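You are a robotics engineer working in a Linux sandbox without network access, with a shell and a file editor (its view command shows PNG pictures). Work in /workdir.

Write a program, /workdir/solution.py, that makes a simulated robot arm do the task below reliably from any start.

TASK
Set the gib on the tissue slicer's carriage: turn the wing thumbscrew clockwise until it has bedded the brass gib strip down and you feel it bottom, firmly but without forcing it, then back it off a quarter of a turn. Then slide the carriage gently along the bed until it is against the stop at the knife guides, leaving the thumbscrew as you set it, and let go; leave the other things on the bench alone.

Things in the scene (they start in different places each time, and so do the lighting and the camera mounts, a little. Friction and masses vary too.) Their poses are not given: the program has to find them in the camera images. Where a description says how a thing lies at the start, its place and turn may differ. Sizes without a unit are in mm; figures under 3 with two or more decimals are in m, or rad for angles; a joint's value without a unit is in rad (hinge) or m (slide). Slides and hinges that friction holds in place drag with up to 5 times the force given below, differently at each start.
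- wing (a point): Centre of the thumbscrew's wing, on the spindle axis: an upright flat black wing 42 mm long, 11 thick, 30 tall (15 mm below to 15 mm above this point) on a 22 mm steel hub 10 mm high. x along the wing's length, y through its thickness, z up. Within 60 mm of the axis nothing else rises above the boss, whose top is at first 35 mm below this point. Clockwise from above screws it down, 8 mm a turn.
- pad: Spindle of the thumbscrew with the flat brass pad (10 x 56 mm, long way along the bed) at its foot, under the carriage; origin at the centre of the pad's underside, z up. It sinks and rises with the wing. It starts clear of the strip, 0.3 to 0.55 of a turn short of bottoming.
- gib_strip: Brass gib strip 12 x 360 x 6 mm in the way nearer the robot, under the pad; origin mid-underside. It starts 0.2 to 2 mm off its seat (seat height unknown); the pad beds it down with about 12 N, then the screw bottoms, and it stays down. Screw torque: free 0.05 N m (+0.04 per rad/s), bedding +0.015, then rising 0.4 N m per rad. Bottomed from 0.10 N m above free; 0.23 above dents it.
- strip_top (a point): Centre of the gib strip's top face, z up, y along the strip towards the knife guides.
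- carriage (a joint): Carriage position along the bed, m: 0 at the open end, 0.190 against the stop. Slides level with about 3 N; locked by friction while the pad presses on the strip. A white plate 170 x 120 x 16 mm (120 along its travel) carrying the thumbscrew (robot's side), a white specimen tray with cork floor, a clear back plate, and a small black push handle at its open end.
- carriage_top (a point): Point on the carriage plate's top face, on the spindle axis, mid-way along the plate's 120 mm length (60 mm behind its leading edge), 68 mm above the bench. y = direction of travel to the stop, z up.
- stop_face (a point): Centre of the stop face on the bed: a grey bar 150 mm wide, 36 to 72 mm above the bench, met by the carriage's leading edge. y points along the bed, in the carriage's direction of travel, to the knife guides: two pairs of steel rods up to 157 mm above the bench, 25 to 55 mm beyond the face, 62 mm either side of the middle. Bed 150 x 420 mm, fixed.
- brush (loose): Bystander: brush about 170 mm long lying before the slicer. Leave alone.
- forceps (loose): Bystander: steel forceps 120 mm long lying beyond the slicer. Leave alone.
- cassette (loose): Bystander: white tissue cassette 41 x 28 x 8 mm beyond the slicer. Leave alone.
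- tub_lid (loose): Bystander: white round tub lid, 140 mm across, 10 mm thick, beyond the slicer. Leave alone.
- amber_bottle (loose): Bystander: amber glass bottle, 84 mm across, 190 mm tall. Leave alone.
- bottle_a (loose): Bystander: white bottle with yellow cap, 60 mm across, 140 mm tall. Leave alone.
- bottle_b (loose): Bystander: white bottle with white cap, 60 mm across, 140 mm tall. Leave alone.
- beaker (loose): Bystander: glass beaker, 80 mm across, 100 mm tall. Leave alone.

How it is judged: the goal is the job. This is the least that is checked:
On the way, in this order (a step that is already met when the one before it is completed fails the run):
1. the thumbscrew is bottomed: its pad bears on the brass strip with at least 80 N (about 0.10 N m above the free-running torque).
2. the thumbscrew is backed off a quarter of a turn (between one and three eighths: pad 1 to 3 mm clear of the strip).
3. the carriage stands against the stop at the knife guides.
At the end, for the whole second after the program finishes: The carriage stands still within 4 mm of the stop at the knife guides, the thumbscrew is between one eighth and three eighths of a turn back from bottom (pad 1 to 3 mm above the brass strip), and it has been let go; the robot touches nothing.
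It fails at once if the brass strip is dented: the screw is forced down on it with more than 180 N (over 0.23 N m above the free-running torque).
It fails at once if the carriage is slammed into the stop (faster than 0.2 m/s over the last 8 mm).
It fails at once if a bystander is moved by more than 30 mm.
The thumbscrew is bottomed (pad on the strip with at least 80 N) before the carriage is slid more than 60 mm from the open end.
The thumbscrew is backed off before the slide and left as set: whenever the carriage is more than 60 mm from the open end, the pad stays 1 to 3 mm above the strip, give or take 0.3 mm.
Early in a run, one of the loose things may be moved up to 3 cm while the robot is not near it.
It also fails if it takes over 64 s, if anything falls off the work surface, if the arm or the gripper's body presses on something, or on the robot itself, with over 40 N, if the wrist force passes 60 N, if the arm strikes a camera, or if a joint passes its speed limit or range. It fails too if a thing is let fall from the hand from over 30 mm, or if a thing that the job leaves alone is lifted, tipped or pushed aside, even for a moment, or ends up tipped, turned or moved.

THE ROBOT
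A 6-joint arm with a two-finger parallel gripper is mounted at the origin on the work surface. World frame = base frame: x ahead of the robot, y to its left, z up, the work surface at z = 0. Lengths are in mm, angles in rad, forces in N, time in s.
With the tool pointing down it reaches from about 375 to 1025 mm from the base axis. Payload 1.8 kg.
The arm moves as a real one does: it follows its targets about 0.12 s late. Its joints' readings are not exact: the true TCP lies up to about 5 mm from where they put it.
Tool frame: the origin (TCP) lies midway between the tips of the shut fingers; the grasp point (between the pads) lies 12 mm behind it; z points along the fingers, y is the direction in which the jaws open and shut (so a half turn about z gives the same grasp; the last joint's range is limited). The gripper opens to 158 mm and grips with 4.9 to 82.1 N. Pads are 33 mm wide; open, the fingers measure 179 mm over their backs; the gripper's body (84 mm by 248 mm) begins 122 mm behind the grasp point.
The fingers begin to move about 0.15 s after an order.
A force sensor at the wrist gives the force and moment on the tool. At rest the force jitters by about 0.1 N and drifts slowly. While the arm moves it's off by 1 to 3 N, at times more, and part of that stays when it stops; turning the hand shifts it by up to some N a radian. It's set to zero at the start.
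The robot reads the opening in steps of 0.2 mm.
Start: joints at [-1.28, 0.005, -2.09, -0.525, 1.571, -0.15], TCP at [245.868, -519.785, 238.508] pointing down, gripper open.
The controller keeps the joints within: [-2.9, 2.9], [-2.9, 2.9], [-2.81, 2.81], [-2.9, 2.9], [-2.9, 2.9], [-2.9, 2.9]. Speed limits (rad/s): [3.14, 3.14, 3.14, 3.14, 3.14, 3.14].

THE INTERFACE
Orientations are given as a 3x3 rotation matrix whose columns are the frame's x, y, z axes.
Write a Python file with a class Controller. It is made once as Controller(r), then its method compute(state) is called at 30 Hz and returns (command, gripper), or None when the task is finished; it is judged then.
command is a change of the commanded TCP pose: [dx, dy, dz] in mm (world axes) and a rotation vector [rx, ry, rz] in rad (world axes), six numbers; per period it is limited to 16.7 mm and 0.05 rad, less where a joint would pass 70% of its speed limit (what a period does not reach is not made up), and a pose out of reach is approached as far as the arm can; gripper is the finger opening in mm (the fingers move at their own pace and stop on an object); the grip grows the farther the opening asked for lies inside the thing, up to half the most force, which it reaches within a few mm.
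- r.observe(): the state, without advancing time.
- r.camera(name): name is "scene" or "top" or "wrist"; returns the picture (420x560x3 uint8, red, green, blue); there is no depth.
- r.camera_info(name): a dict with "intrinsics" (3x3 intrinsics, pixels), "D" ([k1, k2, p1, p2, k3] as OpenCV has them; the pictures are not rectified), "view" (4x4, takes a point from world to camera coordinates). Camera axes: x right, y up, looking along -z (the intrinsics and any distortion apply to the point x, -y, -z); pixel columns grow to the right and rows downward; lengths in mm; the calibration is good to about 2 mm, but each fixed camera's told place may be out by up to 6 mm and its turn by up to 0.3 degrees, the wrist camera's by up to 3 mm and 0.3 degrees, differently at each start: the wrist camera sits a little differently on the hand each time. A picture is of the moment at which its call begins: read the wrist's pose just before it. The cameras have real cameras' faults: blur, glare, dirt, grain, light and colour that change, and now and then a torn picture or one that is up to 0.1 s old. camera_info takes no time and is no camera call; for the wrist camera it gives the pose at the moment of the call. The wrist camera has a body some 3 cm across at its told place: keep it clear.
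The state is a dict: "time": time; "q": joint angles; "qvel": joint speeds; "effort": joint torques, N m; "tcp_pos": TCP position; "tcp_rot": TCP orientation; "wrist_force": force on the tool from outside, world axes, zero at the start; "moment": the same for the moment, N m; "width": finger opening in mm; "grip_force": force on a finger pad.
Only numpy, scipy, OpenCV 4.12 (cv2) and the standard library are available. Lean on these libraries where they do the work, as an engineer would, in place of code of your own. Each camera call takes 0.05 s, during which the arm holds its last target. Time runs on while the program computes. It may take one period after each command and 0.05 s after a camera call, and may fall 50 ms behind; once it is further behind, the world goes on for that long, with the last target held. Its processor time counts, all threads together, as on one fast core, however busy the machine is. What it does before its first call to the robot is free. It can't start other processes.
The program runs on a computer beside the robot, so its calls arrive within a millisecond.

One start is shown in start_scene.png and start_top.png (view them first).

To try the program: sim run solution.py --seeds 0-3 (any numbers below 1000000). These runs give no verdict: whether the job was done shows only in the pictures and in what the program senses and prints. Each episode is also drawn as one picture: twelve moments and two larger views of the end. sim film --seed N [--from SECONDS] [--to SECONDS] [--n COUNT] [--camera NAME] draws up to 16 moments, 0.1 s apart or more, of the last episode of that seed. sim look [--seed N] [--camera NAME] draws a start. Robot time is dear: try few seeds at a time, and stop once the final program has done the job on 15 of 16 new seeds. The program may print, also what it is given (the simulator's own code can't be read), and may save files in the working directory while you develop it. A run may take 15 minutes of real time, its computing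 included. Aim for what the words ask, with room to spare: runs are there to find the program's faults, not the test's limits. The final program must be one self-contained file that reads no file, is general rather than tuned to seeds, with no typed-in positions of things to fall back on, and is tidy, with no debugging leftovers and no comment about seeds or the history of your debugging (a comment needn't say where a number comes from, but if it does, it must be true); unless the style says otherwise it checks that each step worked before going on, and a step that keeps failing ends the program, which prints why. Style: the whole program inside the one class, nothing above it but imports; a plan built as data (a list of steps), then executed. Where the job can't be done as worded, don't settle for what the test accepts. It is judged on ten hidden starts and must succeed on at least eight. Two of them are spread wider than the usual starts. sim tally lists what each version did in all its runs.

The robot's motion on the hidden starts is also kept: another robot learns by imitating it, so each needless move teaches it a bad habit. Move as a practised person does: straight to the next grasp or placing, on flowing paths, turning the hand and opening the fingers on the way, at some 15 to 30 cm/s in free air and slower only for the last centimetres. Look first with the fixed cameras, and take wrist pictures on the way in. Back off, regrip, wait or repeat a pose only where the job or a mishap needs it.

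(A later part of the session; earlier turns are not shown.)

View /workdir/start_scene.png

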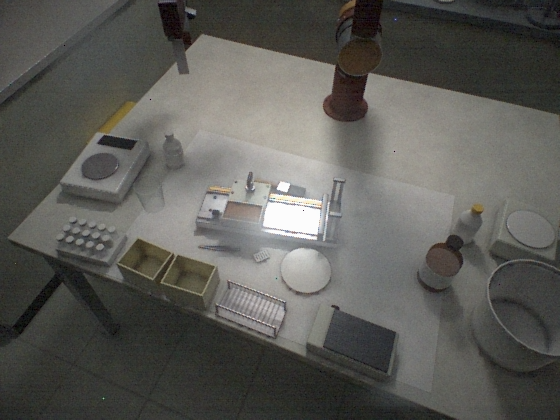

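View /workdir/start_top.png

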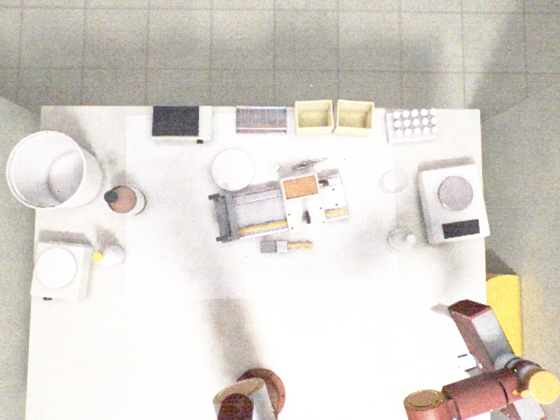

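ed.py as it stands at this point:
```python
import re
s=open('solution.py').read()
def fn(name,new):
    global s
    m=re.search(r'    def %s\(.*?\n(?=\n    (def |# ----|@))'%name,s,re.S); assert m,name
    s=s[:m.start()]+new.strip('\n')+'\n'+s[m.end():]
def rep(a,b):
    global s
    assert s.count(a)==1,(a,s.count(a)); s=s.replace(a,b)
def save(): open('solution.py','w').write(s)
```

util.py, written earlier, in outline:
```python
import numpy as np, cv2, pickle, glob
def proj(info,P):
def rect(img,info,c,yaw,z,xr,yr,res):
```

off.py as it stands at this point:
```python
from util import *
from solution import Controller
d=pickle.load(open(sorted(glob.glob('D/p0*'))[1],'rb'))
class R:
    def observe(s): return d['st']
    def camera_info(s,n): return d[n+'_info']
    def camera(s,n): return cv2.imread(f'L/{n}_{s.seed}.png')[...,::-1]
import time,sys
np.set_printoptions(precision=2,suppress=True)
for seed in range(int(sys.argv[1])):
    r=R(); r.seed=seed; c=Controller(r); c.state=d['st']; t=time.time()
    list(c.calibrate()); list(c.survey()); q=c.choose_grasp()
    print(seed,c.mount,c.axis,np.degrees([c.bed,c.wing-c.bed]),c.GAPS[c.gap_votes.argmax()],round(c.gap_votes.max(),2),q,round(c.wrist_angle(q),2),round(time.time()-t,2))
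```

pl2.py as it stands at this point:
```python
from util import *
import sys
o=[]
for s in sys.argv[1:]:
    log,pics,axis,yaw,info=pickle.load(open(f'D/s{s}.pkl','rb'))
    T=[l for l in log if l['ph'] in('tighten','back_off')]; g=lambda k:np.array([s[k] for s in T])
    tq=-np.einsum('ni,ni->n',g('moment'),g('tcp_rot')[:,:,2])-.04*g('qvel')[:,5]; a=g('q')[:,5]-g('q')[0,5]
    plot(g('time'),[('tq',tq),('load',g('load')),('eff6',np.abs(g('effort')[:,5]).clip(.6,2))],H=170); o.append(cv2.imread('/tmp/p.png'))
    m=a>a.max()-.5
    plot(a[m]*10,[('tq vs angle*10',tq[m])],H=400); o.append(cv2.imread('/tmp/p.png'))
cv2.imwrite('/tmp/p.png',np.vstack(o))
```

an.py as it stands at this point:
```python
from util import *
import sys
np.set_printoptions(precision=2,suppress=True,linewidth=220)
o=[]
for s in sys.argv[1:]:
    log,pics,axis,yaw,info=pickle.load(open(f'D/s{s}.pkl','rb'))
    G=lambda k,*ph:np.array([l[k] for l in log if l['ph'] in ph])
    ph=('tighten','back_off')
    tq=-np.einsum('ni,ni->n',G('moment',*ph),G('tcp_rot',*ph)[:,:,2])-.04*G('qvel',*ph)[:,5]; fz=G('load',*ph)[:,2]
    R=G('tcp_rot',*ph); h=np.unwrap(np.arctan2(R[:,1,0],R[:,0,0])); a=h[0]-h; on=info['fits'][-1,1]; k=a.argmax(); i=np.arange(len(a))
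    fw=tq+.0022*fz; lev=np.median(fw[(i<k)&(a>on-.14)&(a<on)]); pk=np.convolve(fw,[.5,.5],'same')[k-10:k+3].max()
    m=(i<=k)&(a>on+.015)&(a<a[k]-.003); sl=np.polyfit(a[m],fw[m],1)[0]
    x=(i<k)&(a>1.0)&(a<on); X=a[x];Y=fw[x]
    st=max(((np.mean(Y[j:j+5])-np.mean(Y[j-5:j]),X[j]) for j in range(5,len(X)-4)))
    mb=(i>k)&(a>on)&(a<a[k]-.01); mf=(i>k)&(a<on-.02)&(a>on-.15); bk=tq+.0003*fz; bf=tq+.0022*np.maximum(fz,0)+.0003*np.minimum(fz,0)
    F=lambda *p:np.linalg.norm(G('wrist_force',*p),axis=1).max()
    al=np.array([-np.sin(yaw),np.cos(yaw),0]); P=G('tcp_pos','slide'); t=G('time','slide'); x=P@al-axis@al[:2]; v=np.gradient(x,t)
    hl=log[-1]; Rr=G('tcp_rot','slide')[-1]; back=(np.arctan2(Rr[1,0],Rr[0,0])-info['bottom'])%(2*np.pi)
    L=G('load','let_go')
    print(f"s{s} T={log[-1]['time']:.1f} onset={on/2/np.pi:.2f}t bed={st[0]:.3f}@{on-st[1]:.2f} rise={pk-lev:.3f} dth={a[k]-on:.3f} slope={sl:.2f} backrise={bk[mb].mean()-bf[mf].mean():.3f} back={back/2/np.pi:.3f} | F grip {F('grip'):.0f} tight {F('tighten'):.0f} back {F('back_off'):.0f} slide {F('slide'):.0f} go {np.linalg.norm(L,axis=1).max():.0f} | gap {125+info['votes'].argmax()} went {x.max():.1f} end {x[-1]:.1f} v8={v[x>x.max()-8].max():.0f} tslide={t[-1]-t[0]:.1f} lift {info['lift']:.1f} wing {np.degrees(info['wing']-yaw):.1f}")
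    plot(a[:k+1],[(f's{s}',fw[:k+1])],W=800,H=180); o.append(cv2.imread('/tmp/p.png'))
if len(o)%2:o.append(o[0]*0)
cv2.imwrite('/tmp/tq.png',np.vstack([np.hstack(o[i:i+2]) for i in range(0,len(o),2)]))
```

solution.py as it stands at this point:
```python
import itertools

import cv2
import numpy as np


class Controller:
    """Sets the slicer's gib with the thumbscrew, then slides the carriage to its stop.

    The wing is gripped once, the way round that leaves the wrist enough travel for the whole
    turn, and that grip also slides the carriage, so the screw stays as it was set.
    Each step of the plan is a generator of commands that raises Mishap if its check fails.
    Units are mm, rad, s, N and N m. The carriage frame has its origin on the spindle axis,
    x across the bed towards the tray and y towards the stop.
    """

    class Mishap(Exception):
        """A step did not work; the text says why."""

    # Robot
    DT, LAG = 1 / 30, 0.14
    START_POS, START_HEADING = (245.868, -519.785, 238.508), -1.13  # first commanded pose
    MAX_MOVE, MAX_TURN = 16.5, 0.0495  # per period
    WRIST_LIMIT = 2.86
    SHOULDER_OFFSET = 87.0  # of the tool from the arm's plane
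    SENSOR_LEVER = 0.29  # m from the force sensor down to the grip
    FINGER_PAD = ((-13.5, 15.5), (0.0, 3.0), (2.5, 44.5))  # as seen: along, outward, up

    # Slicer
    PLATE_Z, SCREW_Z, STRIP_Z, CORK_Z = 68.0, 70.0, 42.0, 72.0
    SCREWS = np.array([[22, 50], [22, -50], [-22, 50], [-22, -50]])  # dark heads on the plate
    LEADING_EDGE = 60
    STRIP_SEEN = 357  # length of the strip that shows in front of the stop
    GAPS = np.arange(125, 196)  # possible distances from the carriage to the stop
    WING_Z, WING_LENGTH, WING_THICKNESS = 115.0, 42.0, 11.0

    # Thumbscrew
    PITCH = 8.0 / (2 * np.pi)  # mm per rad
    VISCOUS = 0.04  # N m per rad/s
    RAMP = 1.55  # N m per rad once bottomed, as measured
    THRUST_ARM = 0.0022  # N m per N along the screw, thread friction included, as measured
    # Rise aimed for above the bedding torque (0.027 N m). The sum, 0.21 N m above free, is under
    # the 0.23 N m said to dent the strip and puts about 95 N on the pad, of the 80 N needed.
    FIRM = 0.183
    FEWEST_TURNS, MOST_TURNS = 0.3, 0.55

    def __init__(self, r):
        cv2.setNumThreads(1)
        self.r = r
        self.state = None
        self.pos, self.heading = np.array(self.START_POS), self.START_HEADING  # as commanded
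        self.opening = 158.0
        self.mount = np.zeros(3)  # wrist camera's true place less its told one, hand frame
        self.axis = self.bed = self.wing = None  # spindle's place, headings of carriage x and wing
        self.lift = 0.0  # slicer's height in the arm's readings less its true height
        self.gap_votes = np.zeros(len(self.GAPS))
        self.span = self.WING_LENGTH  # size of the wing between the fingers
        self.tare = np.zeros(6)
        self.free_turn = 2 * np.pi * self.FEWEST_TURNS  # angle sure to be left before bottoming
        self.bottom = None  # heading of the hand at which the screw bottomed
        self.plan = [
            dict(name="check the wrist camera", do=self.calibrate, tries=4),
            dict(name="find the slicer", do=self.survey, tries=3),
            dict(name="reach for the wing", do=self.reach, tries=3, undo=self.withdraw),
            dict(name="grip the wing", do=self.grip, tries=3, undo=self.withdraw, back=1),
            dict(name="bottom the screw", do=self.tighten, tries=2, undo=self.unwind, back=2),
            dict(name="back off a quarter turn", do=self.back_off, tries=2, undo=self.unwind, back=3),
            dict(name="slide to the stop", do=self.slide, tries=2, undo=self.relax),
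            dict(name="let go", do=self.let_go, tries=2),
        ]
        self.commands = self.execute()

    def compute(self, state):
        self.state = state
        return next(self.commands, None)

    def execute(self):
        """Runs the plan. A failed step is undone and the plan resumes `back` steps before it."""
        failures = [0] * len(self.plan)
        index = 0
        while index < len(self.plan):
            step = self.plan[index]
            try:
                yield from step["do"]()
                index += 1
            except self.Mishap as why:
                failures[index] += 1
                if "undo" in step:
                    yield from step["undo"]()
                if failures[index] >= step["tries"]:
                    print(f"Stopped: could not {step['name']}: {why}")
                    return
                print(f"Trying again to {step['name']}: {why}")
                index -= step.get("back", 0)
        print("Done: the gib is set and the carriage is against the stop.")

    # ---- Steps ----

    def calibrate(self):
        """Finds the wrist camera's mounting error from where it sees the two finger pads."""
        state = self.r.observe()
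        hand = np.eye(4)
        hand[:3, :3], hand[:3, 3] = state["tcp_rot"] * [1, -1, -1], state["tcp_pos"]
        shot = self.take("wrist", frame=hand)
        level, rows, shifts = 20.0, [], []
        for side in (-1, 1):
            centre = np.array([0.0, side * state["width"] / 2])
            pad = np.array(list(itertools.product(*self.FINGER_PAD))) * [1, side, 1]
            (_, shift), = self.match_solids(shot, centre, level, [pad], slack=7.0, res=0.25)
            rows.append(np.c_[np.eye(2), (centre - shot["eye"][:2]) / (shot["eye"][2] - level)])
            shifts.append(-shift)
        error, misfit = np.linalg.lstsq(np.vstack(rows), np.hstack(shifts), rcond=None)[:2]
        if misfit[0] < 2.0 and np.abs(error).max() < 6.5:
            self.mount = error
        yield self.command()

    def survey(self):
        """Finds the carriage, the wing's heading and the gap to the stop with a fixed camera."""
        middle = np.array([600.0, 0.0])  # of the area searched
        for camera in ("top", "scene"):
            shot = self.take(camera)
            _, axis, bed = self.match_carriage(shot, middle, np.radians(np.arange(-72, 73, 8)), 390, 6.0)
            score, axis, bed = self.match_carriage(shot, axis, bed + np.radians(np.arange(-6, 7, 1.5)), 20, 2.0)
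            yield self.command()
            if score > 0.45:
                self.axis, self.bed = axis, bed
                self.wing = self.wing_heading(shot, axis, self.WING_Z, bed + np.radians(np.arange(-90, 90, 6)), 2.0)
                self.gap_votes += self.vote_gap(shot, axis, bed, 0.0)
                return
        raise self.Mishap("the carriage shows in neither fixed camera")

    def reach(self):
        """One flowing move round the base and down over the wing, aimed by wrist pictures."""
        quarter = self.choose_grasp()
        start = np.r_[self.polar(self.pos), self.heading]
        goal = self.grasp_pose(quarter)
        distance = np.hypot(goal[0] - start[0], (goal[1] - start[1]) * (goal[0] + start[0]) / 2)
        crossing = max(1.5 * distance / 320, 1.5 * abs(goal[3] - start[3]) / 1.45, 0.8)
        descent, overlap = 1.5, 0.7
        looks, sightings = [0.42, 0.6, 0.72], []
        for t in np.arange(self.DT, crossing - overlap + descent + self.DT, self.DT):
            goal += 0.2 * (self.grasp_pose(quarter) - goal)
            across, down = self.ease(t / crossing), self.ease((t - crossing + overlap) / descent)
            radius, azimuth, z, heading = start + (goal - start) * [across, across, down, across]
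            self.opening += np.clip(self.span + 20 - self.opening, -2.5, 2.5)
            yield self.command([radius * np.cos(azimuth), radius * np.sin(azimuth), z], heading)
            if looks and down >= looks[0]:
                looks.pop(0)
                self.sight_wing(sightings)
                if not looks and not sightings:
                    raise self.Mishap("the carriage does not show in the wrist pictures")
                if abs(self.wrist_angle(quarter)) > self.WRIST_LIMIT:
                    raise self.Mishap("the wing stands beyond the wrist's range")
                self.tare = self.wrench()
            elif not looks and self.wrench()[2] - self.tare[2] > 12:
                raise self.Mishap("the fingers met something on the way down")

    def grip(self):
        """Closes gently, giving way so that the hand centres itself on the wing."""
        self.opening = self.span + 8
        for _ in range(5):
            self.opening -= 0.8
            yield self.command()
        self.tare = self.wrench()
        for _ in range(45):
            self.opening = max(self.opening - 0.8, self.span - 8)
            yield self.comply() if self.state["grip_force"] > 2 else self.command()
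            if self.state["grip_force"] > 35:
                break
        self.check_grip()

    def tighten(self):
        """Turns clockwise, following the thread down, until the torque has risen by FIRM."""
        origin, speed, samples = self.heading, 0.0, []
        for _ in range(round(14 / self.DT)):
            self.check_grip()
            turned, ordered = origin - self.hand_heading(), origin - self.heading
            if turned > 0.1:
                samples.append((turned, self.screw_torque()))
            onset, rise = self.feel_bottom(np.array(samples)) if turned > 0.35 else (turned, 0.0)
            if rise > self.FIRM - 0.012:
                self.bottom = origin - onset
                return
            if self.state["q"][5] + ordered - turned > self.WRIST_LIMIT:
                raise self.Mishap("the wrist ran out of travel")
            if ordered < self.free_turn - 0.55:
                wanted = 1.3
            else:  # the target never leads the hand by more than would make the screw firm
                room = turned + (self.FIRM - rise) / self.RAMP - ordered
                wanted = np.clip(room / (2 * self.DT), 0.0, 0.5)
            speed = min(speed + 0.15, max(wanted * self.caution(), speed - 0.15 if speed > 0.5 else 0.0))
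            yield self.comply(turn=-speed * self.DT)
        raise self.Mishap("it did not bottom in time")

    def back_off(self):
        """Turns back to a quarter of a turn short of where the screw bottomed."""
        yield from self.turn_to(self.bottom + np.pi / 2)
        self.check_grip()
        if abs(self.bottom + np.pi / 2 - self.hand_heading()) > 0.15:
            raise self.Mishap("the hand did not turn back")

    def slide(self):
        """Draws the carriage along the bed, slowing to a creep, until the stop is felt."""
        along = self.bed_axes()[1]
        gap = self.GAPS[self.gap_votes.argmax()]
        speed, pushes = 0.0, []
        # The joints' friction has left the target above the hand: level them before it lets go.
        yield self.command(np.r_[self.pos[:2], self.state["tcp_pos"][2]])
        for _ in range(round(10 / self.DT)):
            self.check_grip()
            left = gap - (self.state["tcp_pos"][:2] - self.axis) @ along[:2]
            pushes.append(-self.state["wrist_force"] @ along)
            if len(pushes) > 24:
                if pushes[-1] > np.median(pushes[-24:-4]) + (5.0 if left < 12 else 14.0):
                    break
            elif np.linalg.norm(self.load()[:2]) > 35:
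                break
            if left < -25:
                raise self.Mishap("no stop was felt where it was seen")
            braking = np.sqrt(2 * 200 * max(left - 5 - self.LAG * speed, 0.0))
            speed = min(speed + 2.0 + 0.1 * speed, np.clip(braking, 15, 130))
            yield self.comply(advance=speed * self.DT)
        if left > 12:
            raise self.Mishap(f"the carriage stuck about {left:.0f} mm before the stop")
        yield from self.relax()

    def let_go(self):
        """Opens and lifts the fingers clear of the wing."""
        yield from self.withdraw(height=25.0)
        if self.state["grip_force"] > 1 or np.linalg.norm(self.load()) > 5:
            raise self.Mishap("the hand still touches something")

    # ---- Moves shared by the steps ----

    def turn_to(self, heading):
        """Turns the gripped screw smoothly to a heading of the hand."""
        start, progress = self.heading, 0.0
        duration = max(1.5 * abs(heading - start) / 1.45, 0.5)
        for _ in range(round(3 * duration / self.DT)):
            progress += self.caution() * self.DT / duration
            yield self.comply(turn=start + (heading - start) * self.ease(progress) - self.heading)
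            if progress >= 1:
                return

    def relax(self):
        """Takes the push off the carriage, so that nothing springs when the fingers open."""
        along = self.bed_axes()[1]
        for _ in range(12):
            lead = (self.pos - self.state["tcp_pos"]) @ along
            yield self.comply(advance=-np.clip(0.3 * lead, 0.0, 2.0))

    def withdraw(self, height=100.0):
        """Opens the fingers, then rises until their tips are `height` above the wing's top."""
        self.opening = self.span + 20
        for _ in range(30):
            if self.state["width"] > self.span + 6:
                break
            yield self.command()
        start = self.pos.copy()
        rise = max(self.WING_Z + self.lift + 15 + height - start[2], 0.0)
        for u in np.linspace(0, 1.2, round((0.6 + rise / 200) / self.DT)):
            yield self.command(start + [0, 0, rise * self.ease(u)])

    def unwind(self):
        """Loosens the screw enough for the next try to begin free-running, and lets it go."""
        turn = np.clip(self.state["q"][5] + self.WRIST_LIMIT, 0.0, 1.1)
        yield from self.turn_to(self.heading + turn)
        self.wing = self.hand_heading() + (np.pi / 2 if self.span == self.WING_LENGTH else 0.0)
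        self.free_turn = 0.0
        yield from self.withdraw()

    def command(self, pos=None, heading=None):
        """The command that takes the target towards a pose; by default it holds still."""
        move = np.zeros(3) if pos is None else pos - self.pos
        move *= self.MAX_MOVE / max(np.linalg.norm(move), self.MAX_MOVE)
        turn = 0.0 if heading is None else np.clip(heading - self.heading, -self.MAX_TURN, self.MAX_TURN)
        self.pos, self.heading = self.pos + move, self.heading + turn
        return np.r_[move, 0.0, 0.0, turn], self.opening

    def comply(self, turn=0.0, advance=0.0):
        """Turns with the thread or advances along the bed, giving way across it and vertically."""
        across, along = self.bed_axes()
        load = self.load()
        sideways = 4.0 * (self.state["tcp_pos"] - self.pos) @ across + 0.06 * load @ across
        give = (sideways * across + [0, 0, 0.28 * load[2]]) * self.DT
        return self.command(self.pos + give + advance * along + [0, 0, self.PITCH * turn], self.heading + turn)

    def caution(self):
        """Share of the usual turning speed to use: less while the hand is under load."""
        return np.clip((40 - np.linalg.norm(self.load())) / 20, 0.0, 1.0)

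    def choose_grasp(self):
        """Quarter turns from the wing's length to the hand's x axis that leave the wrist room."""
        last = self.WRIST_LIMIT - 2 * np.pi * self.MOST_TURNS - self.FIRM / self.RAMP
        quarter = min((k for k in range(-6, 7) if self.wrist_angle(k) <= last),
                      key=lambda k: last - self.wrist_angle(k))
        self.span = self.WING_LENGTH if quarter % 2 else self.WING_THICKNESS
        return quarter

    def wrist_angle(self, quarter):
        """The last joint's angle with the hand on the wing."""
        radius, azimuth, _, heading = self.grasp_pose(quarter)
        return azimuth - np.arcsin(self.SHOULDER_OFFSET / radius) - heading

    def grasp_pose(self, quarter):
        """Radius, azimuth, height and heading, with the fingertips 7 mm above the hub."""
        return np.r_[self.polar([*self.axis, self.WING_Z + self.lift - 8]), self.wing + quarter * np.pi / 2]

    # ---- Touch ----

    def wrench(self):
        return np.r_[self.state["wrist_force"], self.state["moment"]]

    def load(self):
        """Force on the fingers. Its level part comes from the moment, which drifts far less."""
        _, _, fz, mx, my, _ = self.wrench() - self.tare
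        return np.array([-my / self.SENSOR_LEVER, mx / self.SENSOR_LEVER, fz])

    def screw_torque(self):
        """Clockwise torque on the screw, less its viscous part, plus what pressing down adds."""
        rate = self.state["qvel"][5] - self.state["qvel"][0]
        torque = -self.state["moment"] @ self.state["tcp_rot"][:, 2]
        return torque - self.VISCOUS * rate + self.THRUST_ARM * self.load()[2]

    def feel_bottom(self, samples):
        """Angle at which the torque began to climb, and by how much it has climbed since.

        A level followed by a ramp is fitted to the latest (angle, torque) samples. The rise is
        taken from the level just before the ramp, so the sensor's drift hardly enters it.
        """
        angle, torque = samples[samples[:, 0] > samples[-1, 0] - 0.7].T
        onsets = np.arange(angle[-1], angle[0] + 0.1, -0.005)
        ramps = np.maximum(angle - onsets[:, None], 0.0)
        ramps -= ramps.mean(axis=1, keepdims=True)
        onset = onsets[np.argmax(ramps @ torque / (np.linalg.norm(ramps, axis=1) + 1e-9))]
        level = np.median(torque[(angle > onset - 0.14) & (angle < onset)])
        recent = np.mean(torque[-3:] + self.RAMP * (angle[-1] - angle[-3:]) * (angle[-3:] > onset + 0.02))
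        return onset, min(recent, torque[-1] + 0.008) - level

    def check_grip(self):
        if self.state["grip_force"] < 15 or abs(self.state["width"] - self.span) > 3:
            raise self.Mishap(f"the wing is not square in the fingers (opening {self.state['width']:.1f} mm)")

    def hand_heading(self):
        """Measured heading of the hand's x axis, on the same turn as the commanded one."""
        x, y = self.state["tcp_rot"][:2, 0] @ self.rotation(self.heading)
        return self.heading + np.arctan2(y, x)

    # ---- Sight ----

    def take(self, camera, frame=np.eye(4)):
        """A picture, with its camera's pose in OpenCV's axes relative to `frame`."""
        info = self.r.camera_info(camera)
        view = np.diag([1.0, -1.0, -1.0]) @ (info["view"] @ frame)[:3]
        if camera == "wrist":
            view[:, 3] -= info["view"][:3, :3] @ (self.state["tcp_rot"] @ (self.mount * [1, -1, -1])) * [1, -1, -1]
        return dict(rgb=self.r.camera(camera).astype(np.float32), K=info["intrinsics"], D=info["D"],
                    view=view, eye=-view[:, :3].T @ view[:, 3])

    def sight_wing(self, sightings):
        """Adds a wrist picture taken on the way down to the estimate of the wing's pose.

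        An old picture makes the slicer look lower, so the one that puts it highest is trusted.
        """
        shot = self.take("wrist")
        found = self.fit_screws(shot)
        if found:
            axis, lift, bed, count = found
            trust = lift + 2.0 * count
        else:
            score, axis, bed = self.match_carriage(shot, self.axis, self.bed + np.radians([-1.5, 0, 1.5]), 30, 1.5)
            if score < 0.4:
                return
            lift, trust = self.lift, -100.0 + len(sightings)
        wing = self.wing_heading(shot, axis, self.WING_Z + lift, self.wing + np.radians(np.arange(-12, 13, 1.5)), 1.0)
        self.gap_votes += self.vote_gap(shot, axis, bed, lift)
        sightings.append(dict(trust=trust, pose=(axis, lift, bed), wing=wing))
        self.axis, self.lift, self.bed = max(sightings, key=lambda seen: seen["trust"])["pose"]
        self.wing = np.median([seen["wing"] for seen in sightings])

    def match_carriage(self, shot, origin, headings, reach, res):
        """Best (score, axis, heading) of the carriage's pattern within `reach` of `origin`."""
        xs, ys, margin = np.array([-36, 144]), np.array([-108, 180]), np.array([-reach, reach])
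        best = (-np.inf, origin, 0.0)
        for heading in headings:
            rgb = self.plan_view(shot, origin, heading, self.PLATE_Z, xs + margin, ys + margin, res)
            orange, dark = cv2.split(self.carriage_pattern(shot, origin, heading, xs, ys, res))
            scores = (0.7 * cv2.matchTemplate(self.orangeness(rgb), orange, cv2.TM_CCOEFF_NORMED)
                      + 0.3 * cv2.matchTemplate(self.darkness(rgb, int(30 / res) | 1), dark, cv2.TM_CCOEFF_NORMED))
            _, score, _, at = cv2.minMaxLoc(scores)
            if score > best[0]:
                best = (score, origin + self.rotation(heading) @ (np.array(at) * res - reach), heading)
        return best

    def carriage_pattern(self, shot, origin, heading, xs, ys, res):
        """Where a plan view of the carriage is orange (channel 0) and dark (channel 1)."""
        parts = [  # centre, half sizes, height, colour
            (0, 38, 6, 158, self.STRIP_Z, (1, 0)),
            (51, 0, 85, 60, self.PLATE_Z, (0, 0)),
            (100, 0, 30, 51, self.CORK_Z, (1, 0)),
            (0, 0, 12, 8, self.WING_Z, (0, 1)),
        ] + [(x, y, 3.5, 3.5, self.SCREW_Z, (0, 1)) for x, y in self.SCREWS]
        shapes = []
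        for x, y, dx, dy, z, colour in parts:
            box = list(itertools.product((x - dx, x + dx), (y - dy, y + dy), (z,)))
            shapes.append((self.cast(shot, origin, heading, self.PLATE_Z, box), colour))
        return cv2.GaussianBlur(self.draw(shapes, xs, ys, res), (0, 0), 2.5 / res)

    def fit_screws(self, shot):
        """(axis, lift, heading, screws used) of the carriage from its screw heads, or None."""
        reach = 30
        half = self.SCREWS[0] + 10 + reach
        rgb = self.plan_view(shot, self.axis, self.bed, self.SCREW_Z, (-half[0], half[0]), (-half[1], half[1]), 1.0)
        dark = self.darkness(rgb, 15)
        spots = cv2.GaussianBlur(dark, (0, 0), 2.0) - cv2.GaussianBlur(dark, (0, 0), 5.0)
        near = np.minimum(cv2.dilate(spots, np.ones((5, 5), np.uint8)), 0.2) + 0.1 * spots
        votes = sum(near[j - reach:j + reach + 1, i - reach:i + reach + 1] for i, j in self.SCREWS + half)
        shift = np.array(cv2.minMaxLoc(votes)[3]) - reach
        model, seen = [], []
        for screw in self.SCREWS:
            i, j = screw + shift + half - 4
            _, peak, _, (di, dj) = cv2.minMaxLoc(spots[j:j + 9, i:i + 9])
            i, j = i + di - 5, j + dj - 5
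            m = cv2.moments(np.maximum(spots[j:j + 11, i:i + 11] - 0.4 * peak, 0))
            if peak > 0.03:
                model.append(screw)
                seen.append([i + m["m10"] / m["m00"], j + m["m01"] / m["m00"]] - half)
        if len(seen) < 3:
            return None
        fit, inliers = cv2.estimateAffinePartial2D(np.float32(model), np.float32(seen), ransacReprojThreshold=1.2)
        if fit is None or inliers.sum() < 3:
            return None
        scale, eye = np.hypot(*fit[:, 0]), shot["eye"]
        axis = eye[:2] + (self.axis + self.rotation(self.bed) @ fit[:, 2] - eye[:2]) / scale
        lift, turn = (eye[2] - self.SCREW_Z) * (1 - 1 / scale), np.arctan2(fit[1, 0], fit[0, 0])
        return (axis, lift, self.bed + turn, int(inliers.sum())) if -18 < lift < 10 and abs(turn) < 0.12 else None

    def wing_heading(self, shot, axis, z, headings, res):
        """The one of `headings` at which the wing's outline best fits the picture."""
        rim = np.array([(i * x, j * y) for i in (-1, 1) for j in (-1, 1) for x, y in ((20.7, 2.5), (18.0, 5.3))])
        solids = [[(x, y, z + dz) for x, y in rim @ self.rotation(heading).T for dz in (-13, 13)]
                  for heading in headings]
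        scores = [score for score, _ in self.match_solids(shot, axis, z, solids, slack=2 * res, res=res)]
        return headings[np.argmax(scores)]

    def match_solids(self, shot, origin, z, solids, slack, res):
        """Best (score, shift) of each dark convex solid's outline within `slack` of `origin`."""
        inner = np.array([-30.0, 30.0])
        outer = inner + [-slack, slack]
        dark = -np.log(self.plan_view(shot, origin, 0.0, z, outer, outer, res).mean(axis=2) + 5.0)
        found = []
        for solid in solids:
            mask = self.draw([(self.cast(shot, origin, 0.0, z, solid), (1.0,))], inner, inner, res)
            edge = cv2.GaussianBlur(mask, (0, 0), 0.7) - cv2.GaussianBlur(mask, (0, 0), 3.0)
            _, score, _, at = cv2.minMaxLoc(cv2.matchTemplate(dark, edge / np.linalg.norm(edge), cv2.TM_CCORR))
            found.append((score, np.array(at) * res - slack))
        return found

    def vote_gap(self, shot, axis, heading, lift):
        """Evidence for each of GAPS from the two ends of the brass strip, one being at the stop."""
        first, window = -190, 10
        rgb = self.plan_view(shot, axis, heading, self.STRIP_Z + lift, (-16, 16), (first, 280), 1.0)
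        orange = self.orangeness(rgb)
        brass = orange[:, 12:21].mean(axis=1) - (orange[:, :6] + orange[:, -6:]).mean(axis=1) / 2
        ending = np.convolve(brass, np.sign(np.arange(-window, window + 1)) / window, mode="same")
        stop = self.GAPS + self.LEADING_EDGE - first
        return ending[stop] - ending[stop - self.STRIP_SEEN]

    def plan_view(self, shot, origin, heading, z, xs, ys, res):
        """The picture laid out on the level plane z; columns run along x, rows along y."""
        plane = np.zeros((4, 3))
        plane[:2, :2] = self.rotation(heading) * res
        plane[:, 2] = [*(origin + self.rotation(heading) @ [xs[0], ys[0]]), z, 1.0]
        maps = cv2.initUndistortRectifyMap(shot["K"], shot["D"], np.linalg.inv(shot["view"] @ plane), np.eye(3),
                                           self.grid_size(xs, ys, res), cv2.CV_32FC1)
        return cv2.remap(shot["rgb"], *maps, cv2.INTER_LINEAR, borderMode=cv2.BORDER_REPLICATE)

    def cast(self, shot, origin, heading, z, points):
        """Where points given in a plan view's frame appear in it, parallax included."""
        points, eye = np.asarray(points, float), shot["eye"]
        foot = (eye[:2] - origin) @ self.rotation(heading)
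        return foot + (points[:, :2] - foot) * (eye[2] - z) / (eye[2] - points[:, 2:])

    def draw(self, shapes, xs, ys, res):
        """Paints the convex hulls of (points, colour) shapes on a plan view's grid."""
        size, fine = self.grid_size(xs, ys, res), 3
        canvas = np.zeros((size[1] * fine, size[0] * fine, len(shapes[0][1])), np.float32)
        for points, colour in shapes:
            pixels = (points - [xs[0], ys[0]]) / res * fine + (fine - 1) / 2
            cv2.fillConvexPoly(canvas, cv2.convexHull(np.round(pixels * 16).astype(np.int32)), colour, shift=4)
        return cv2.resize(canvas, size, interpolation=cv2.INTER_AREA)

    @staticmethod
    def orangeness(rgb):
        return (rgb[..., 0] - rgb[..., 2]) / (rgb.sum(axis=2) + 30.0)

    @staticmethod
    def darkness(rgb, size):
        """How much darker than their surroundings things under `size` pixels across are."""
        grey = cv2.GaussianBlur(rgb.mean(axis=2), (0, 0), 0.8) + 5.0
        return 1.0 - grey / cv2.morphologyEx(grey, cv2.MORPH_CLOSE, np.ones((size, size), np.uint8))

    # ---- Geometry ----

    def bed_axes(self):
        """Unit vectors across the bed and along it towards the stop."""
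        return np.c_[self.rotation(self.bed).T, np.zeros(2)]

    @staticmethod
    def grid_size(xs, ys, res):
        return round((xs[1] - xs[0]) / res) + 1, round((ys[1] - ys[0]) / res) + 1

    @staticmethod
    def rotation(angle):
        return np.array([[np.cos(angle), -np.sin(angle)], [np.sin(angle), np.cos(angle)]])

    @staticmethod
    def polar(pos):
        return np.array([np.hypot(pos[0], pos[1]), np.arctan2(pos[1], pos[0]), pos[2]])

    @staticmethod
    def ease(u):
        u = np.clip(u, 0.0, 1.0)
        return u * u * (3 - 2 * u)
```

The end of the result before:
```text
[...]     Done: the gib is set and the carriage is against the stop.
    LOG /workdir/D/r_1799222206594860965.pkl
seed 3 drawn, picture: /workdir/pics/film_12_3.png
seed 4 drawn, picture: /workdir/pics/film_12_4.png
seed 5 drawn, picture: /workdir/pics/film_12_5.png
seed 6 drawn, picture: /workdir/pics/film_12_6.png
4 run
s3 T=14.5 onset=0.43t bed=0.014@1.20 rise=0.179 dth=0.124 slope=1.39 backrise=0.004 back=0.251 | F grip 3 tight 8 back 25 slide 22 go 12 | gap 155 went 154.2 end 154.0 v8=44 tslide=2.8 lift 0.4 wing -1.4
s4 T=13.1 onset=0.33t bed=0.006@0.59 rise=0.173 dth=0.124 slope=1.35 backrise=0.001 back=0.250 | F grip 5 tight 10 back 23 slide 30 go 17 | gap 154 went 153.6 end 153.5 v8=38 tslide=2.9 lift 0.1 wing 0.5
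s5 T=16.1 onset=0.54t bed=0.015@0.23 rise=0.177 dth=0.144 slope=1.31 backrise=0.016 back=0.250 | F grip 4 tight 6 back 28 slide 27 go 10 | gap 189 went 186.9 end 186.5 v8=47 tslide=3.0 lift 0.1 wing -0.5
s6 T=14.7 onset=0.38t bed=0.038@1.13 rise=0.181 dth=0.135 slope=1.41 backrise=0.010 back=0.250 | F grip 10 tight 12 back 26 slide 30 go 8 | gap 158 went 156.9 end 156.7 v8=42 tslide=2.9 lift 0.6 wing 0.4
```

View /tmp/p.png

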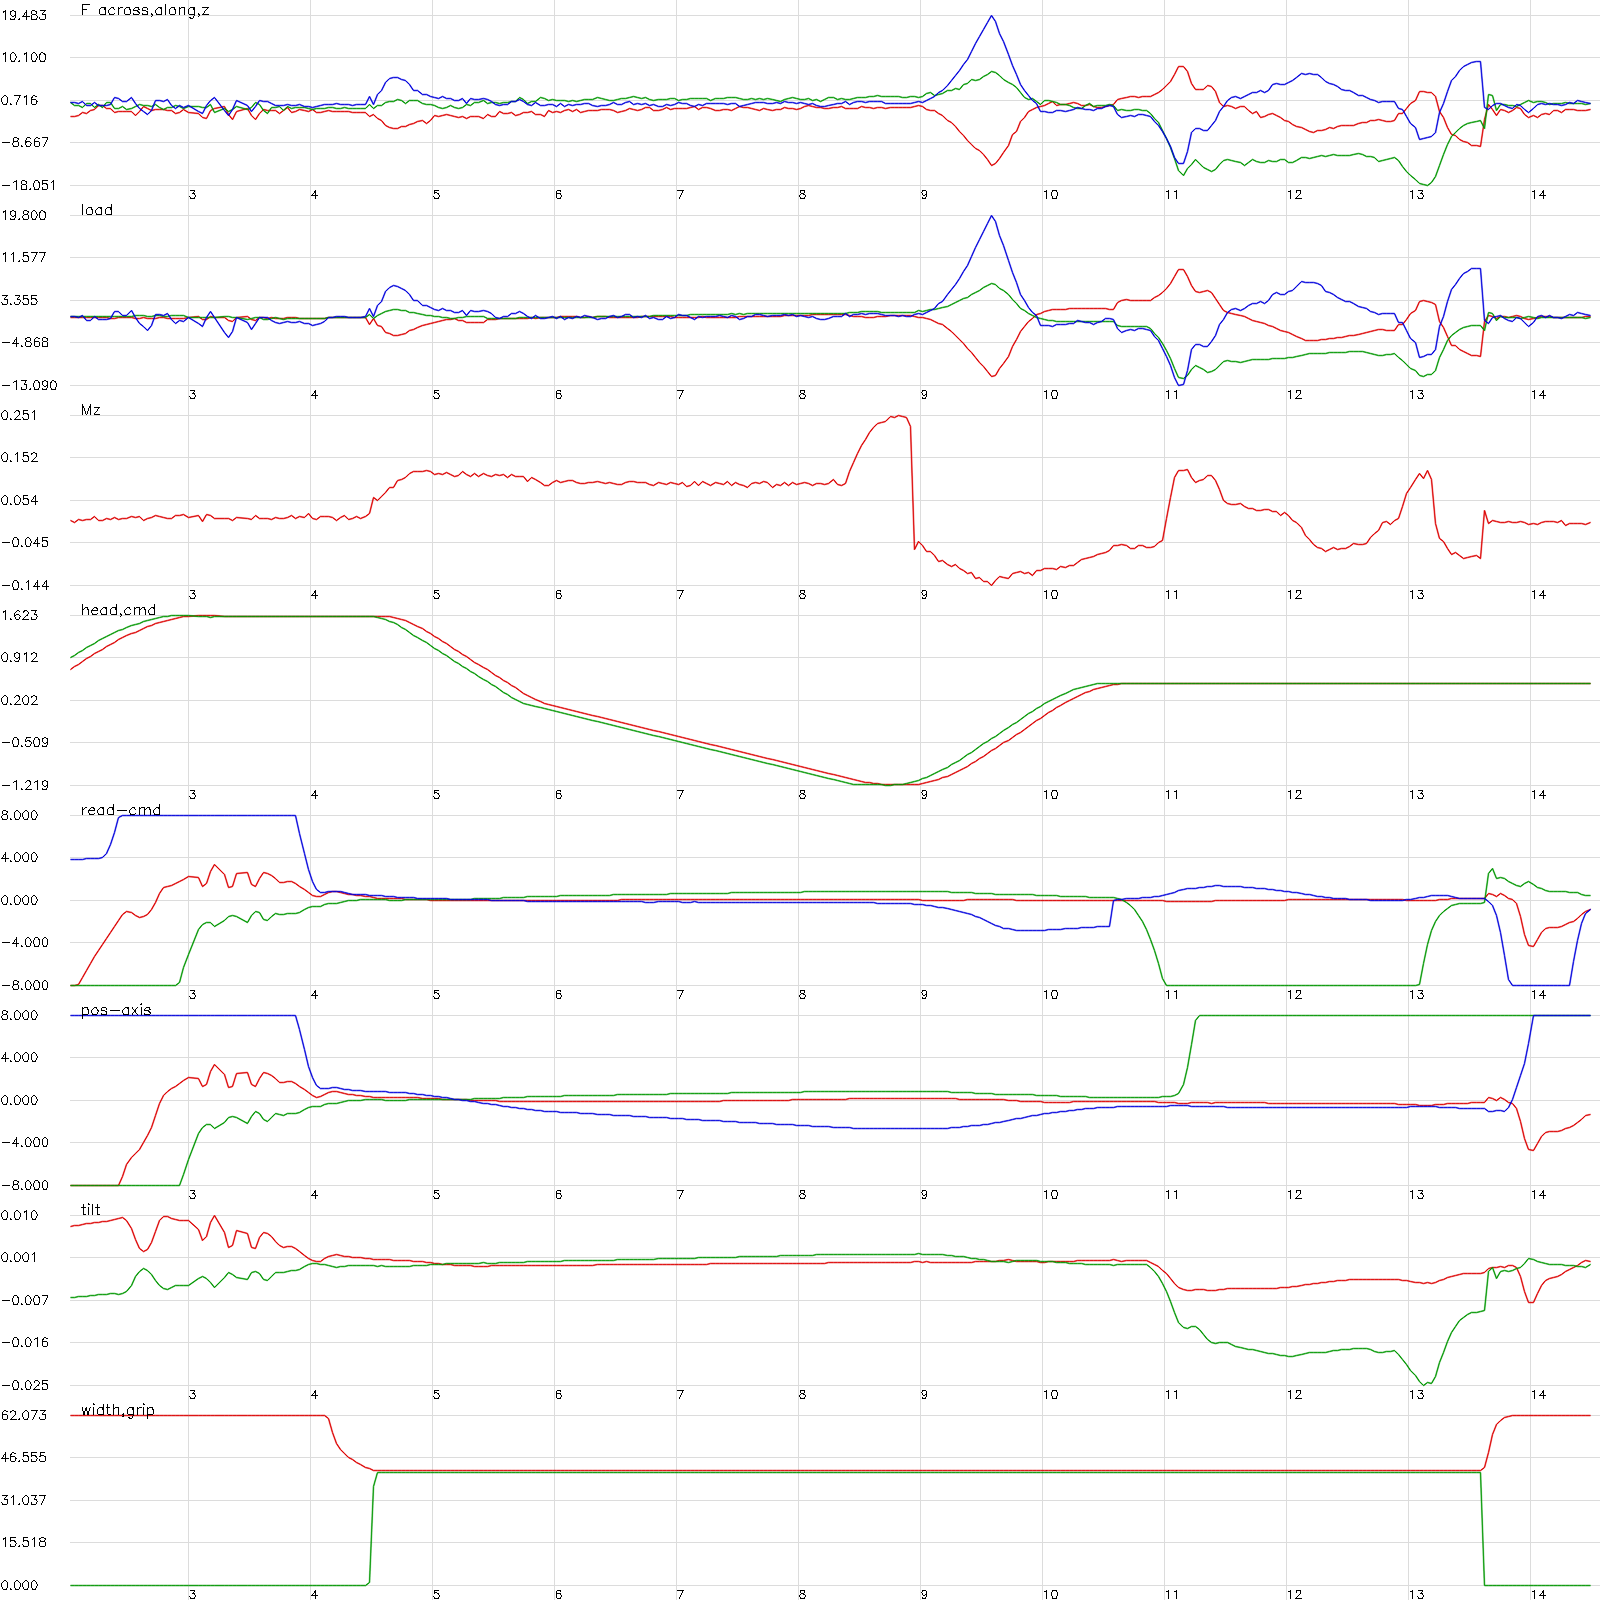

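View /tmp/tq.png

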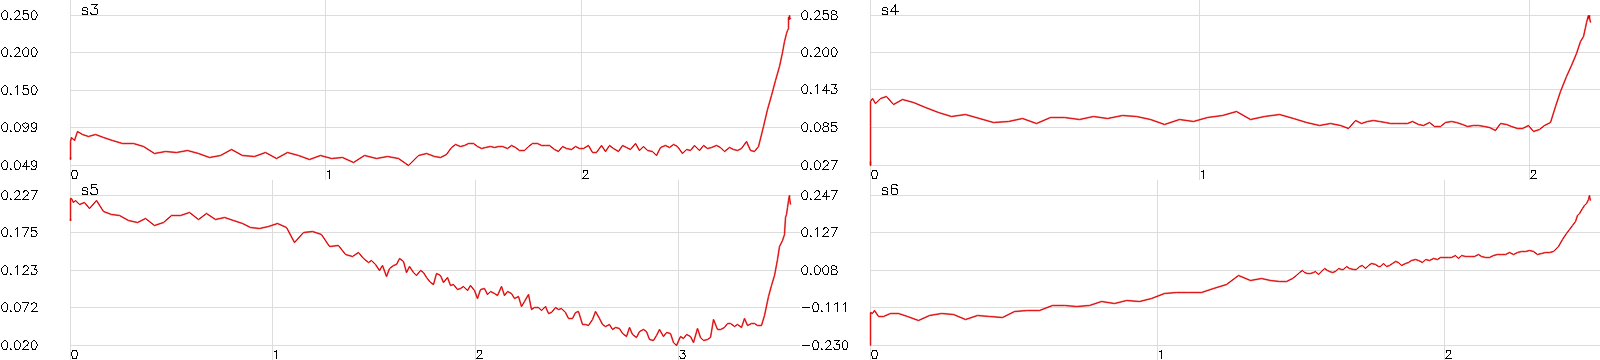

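```bash
cd /workdir; cat > e2.py <<'E'
from ed import *
rep('''    RAMP = 1.55  # N m per rad once bottomed, as measured
    THRUST_ARM = 0.0022  # N m per N along the screw, thread friction included, as measured
    # Rise aimed for above the bedding torque (0.027 N m). The sum, 0.21 N m above free, is under
    # the 0.23 N m said to dent the strip and puts about 95 N on the pad, of the 80 N needed.
    FIRM = 0.183
''','''    RAMP = 1.5  # N m per rad once bottomed, as measured
    THRUST_ARM = 0.00215  # N m per N along the screw, thread friction included, as measured
    BEDDING = 12 * THRUST_ARM
    # Torque aimed for above free-running: under the 0.23 N m said to dent the strip, yet about
    # 100 N on the pad, which needs 80 N.
    FIRM = 0.215
''')
fn('tighten','''
    def tighten(self):
        """Turns clockwise, following the thread down, until the screw is firmly bottomed."""
        origin, speed, samples = self.heading, 0.0, []
        for _ in range(round(14 / self.DT)):
            self.check_grip()
            turned, ordered = origin - self.hand_heading(), origin - self.heading
            if turned > 0.1:
                samples.append((turned, self.screw_torque()))
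            onset, rise = self.feel_bottom(np.array(samples)) if turned > 0.45 else (turned, 0.0)
            short = self.FIRM - self.BEDDING - rise
            if short < 0.008:
                self.bottom = origin - onset
                return
            if self.state["q"][5] + ordered - turned > self.WRIST_LIMIT:
                raise self.Mishap("the wrist ran out of travel")
            # Brisk while the screw is sure to be free; after that the target never leads the
            # hand by more than would make the screw firm.
            wanted = np.interp(self.free_turn - ordered, [0.6, 0.9], [0.5, 1.3])
            if wanted <= 0.5 or rise > 0.06:
                room = turned + (short + 0.005) / self.RAMP - ordered
                wanted = np.clip(room / (2 * self.DT), 0.0, 0.5)
            speed = min(speed + 0.15, wanted * self.caution())
            yield self.comply(turn=-speed * self.DT)
        raise self.Mishap("it did not bottom in time")
''')
fn('feel_bottom','''
    def feel_bottom(self, samples):
        """Angle at which the screw bottomed, and the torque's rise since; no rise if it has not.

        A ramp is sought at the end of the latest (angle, torque) samples. Its rise is measured
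        from a line through the samples before it, which follows the sensor's drift and allows
        for the step at which the bedding began.
        """
        angle, torque = samples[samples[:, 0] > samples[-1, 0] - 0.8].T
        onsets = np.arange(angle[-1] - 0.01, angle[0] + 0.25, -0.005)
        if not len(onsets):
            return angle[-1], 0.0
        ramps = np.maximum(angle - onsets[:, None], 0.0)
        lines = np.linalg.qr(np.vander(angle, 2))[0]
        ramps -= ramps @ lines @ lines.T
        sizes = np.linalg.norm(ramps, axis=1)
        best = np.argmax(ramps @ torque / sizes)
        onset, slope = onsets[best], ramps[best] @ torque / sizes[best] ** 2
        if slope < 0.25:
            return angle[-1], 0.0
        x, y = angle[angle < onset], torque[angle < onset]
        bedded = y[:, None] + self.BEDDING * (x[:, None] < x[x < onset - 0.1])
        fits, misfits = np.polyfit(x, bedded, 1, full=True)[:2]
        excess = torque - np.polyval(fits[:, misfits.argmin()], angle)
        latest = excess[-3:] + slope * (angle[-1] - np.maximum(angle[-3:], onset))
        return onset, latest.mean()
''')
fn('choose_grasp','''
    def choose_grasp(self):
        """Quarter turns from the wing's length to the hand's x axis, leaving the wrist room.

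        The wing is taken by its ends (an odd number) where it can be, else by its flats.
        """
        first, last = 0.1 - self.WRIST_LIMIT, self.WRIST_LIMIT - 2 * np.pi * self.MOST_TURNS - 0.25
        quarter = max((k for k in range(-6, 7) if first < self.wrist_angle(k) < last), key=lambda k: k % 2)
        self.span = self.WING_LENGTH if quarter % 2 else self.WING_THICKNESS
        return quarter
''')
fn('take','''
    def take(self, camera):
        """A picture, with its camera's pose in OpenCV's axes."""
        info = self.r.camera_info(camera)
        view = np.diag([1.0, -1.0, -1.0]) @ info["view"][:3]
        if camera == "wrist":
            view[:, 3] -= view[:, :3] @ self.hand_frame()[:3, :3] @ self.mount
        return dict(rgb=self.r.camera(camera).astype(np.float32), K=info["intrinsics"], D=info["D"],
                    view=view, eye=self.eye(view))
''')
fn('calibrate','''
    def calibrate(self):
        """Finds the wrist camera's mounting error from where it sees the two finger pads."""
        shot = self.take("wrist")
        view = shot["view"] @ self.hand_frame()
        shot.update(view=view, eye=self.eye(view))
        level, rows, shifts = 20.0, [], []
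        for side in (-1, 1):
            centre = np.array([0.0, side * self.state["width"] / 2])
            pad = np.array(list(itertools.product(*self.FINGER_PAD))) * [1, side, 1]
            (_, shift), = self.match_solids(shot, centre, level, [pad], slack=7.0, res=0.25)
            rows.append(np.c_[np.eye(2), (centre - shot["eye"][:2]) / (shot["eye"][2] - level)])
            shifts.append(-shift)
        error, misfit = np.linalg.lstsq(np.vstack(rows), np.hstack(shifts), rcond=None)[:2]
        if misfit[0] < 2.0 and np.abs(error).max() < 6.5:
            self.mount = error
        else:
            print("The finger pads do not show clearly: using the wrist camera's told place.")
        yield self.command()
''')
rep('do=self.calibrate, tries=4','do=self.calibrate, tries=1')
rep('''    def bed_axes(self):''','''    def hand_frame(self):
        """The tool frame turned over, so that z points up the fingers."""
        frame = np.eye(4)
        frame[:3, :3], frame[:3, 3] = self.state["tcp_rot"] * [1, -1, -1], self.state["tcp_pos"]
        return frame

    def bed_axes(self):''')
rep('''    @staticmethod
    def grid_size''','''    @staticmethod
    def eye(view):
        return -view[:, :3].T @ view[:, 3]

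    @staticmethod
    def grid_size''')
rep('''{why}")
                    return
''','''{why}")
                    if self.state["grip_force"] > 1:
                        yield from self.withdraw()
                    return
''')
rep("        for _ in range(12):\n            lead","        for _ in range(10):\n            lead")
save()
E
python3 e2.py; cat > t4.py <<'E'
from util import *
import sys,time
from solution import Controller
c=Controller(None); o=[]
for s in sys.argv[1:]:
    info=pickle.load(open(f'D/s{s}.pkl','rb'))[4]; S=info['samples']; t=time.time()
    r=np.array([c.feel_bottom(S[:i+1]) if S[i,0]>.45 else (S[i,0],0) for i in range(len(S))])
    print(s,r[-1].round(3),info['fits'][-1].round(3),'null max',r[S[:,0]<r[-1,0],1].max().round(3),(time.time()-t)/len(S))
    plot(S[:,0],[(s,np.c_[S[:,1]-S[-1,1]+r[-1,1],r[:,1]])],W=800,H=250); o.append(cv2.imread('/tmp/p.png'))
cv2.imwrite('/tmp/tq.png',np.vstack([np.hstack(o[i:i+2]) for i in range(0,len(o)-1,2)]))
E
python3 t4.py 3 4 5 6; python3 off.py 3
```

View /tmp/tq.png

```text
3 [2.69  0.172] [2.81  2.69  0.175] null max 0.019 8.566840356137572e-05
4 [2.054 0.173] [2.179 2.059 0.172] null max 0.006 6.480813026428222e-05
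5 [3.418 0.181] [3.548 3.408 0.176] null max 0.025 5.5579320053381425e-05
6 [2.386 0.158] [2.501 2.371 0.175] null max 0.039 6.385076613653273e-05
0 [ 1.49  1.76 -0.66] [482.39   3.84] [14.5  0. ] 156 0.09 1 -2.0 0.12
1 [ 1.   -0.87 -0.33] [562.36  37.28] [19.  0.] 169 0.11 1 -1.99 0.11
2 [2.13 1.74 0.66] [ 452.83 -107.5 ] [-17.5   0. ] 178 0.14 1 -1.69 0.12
```

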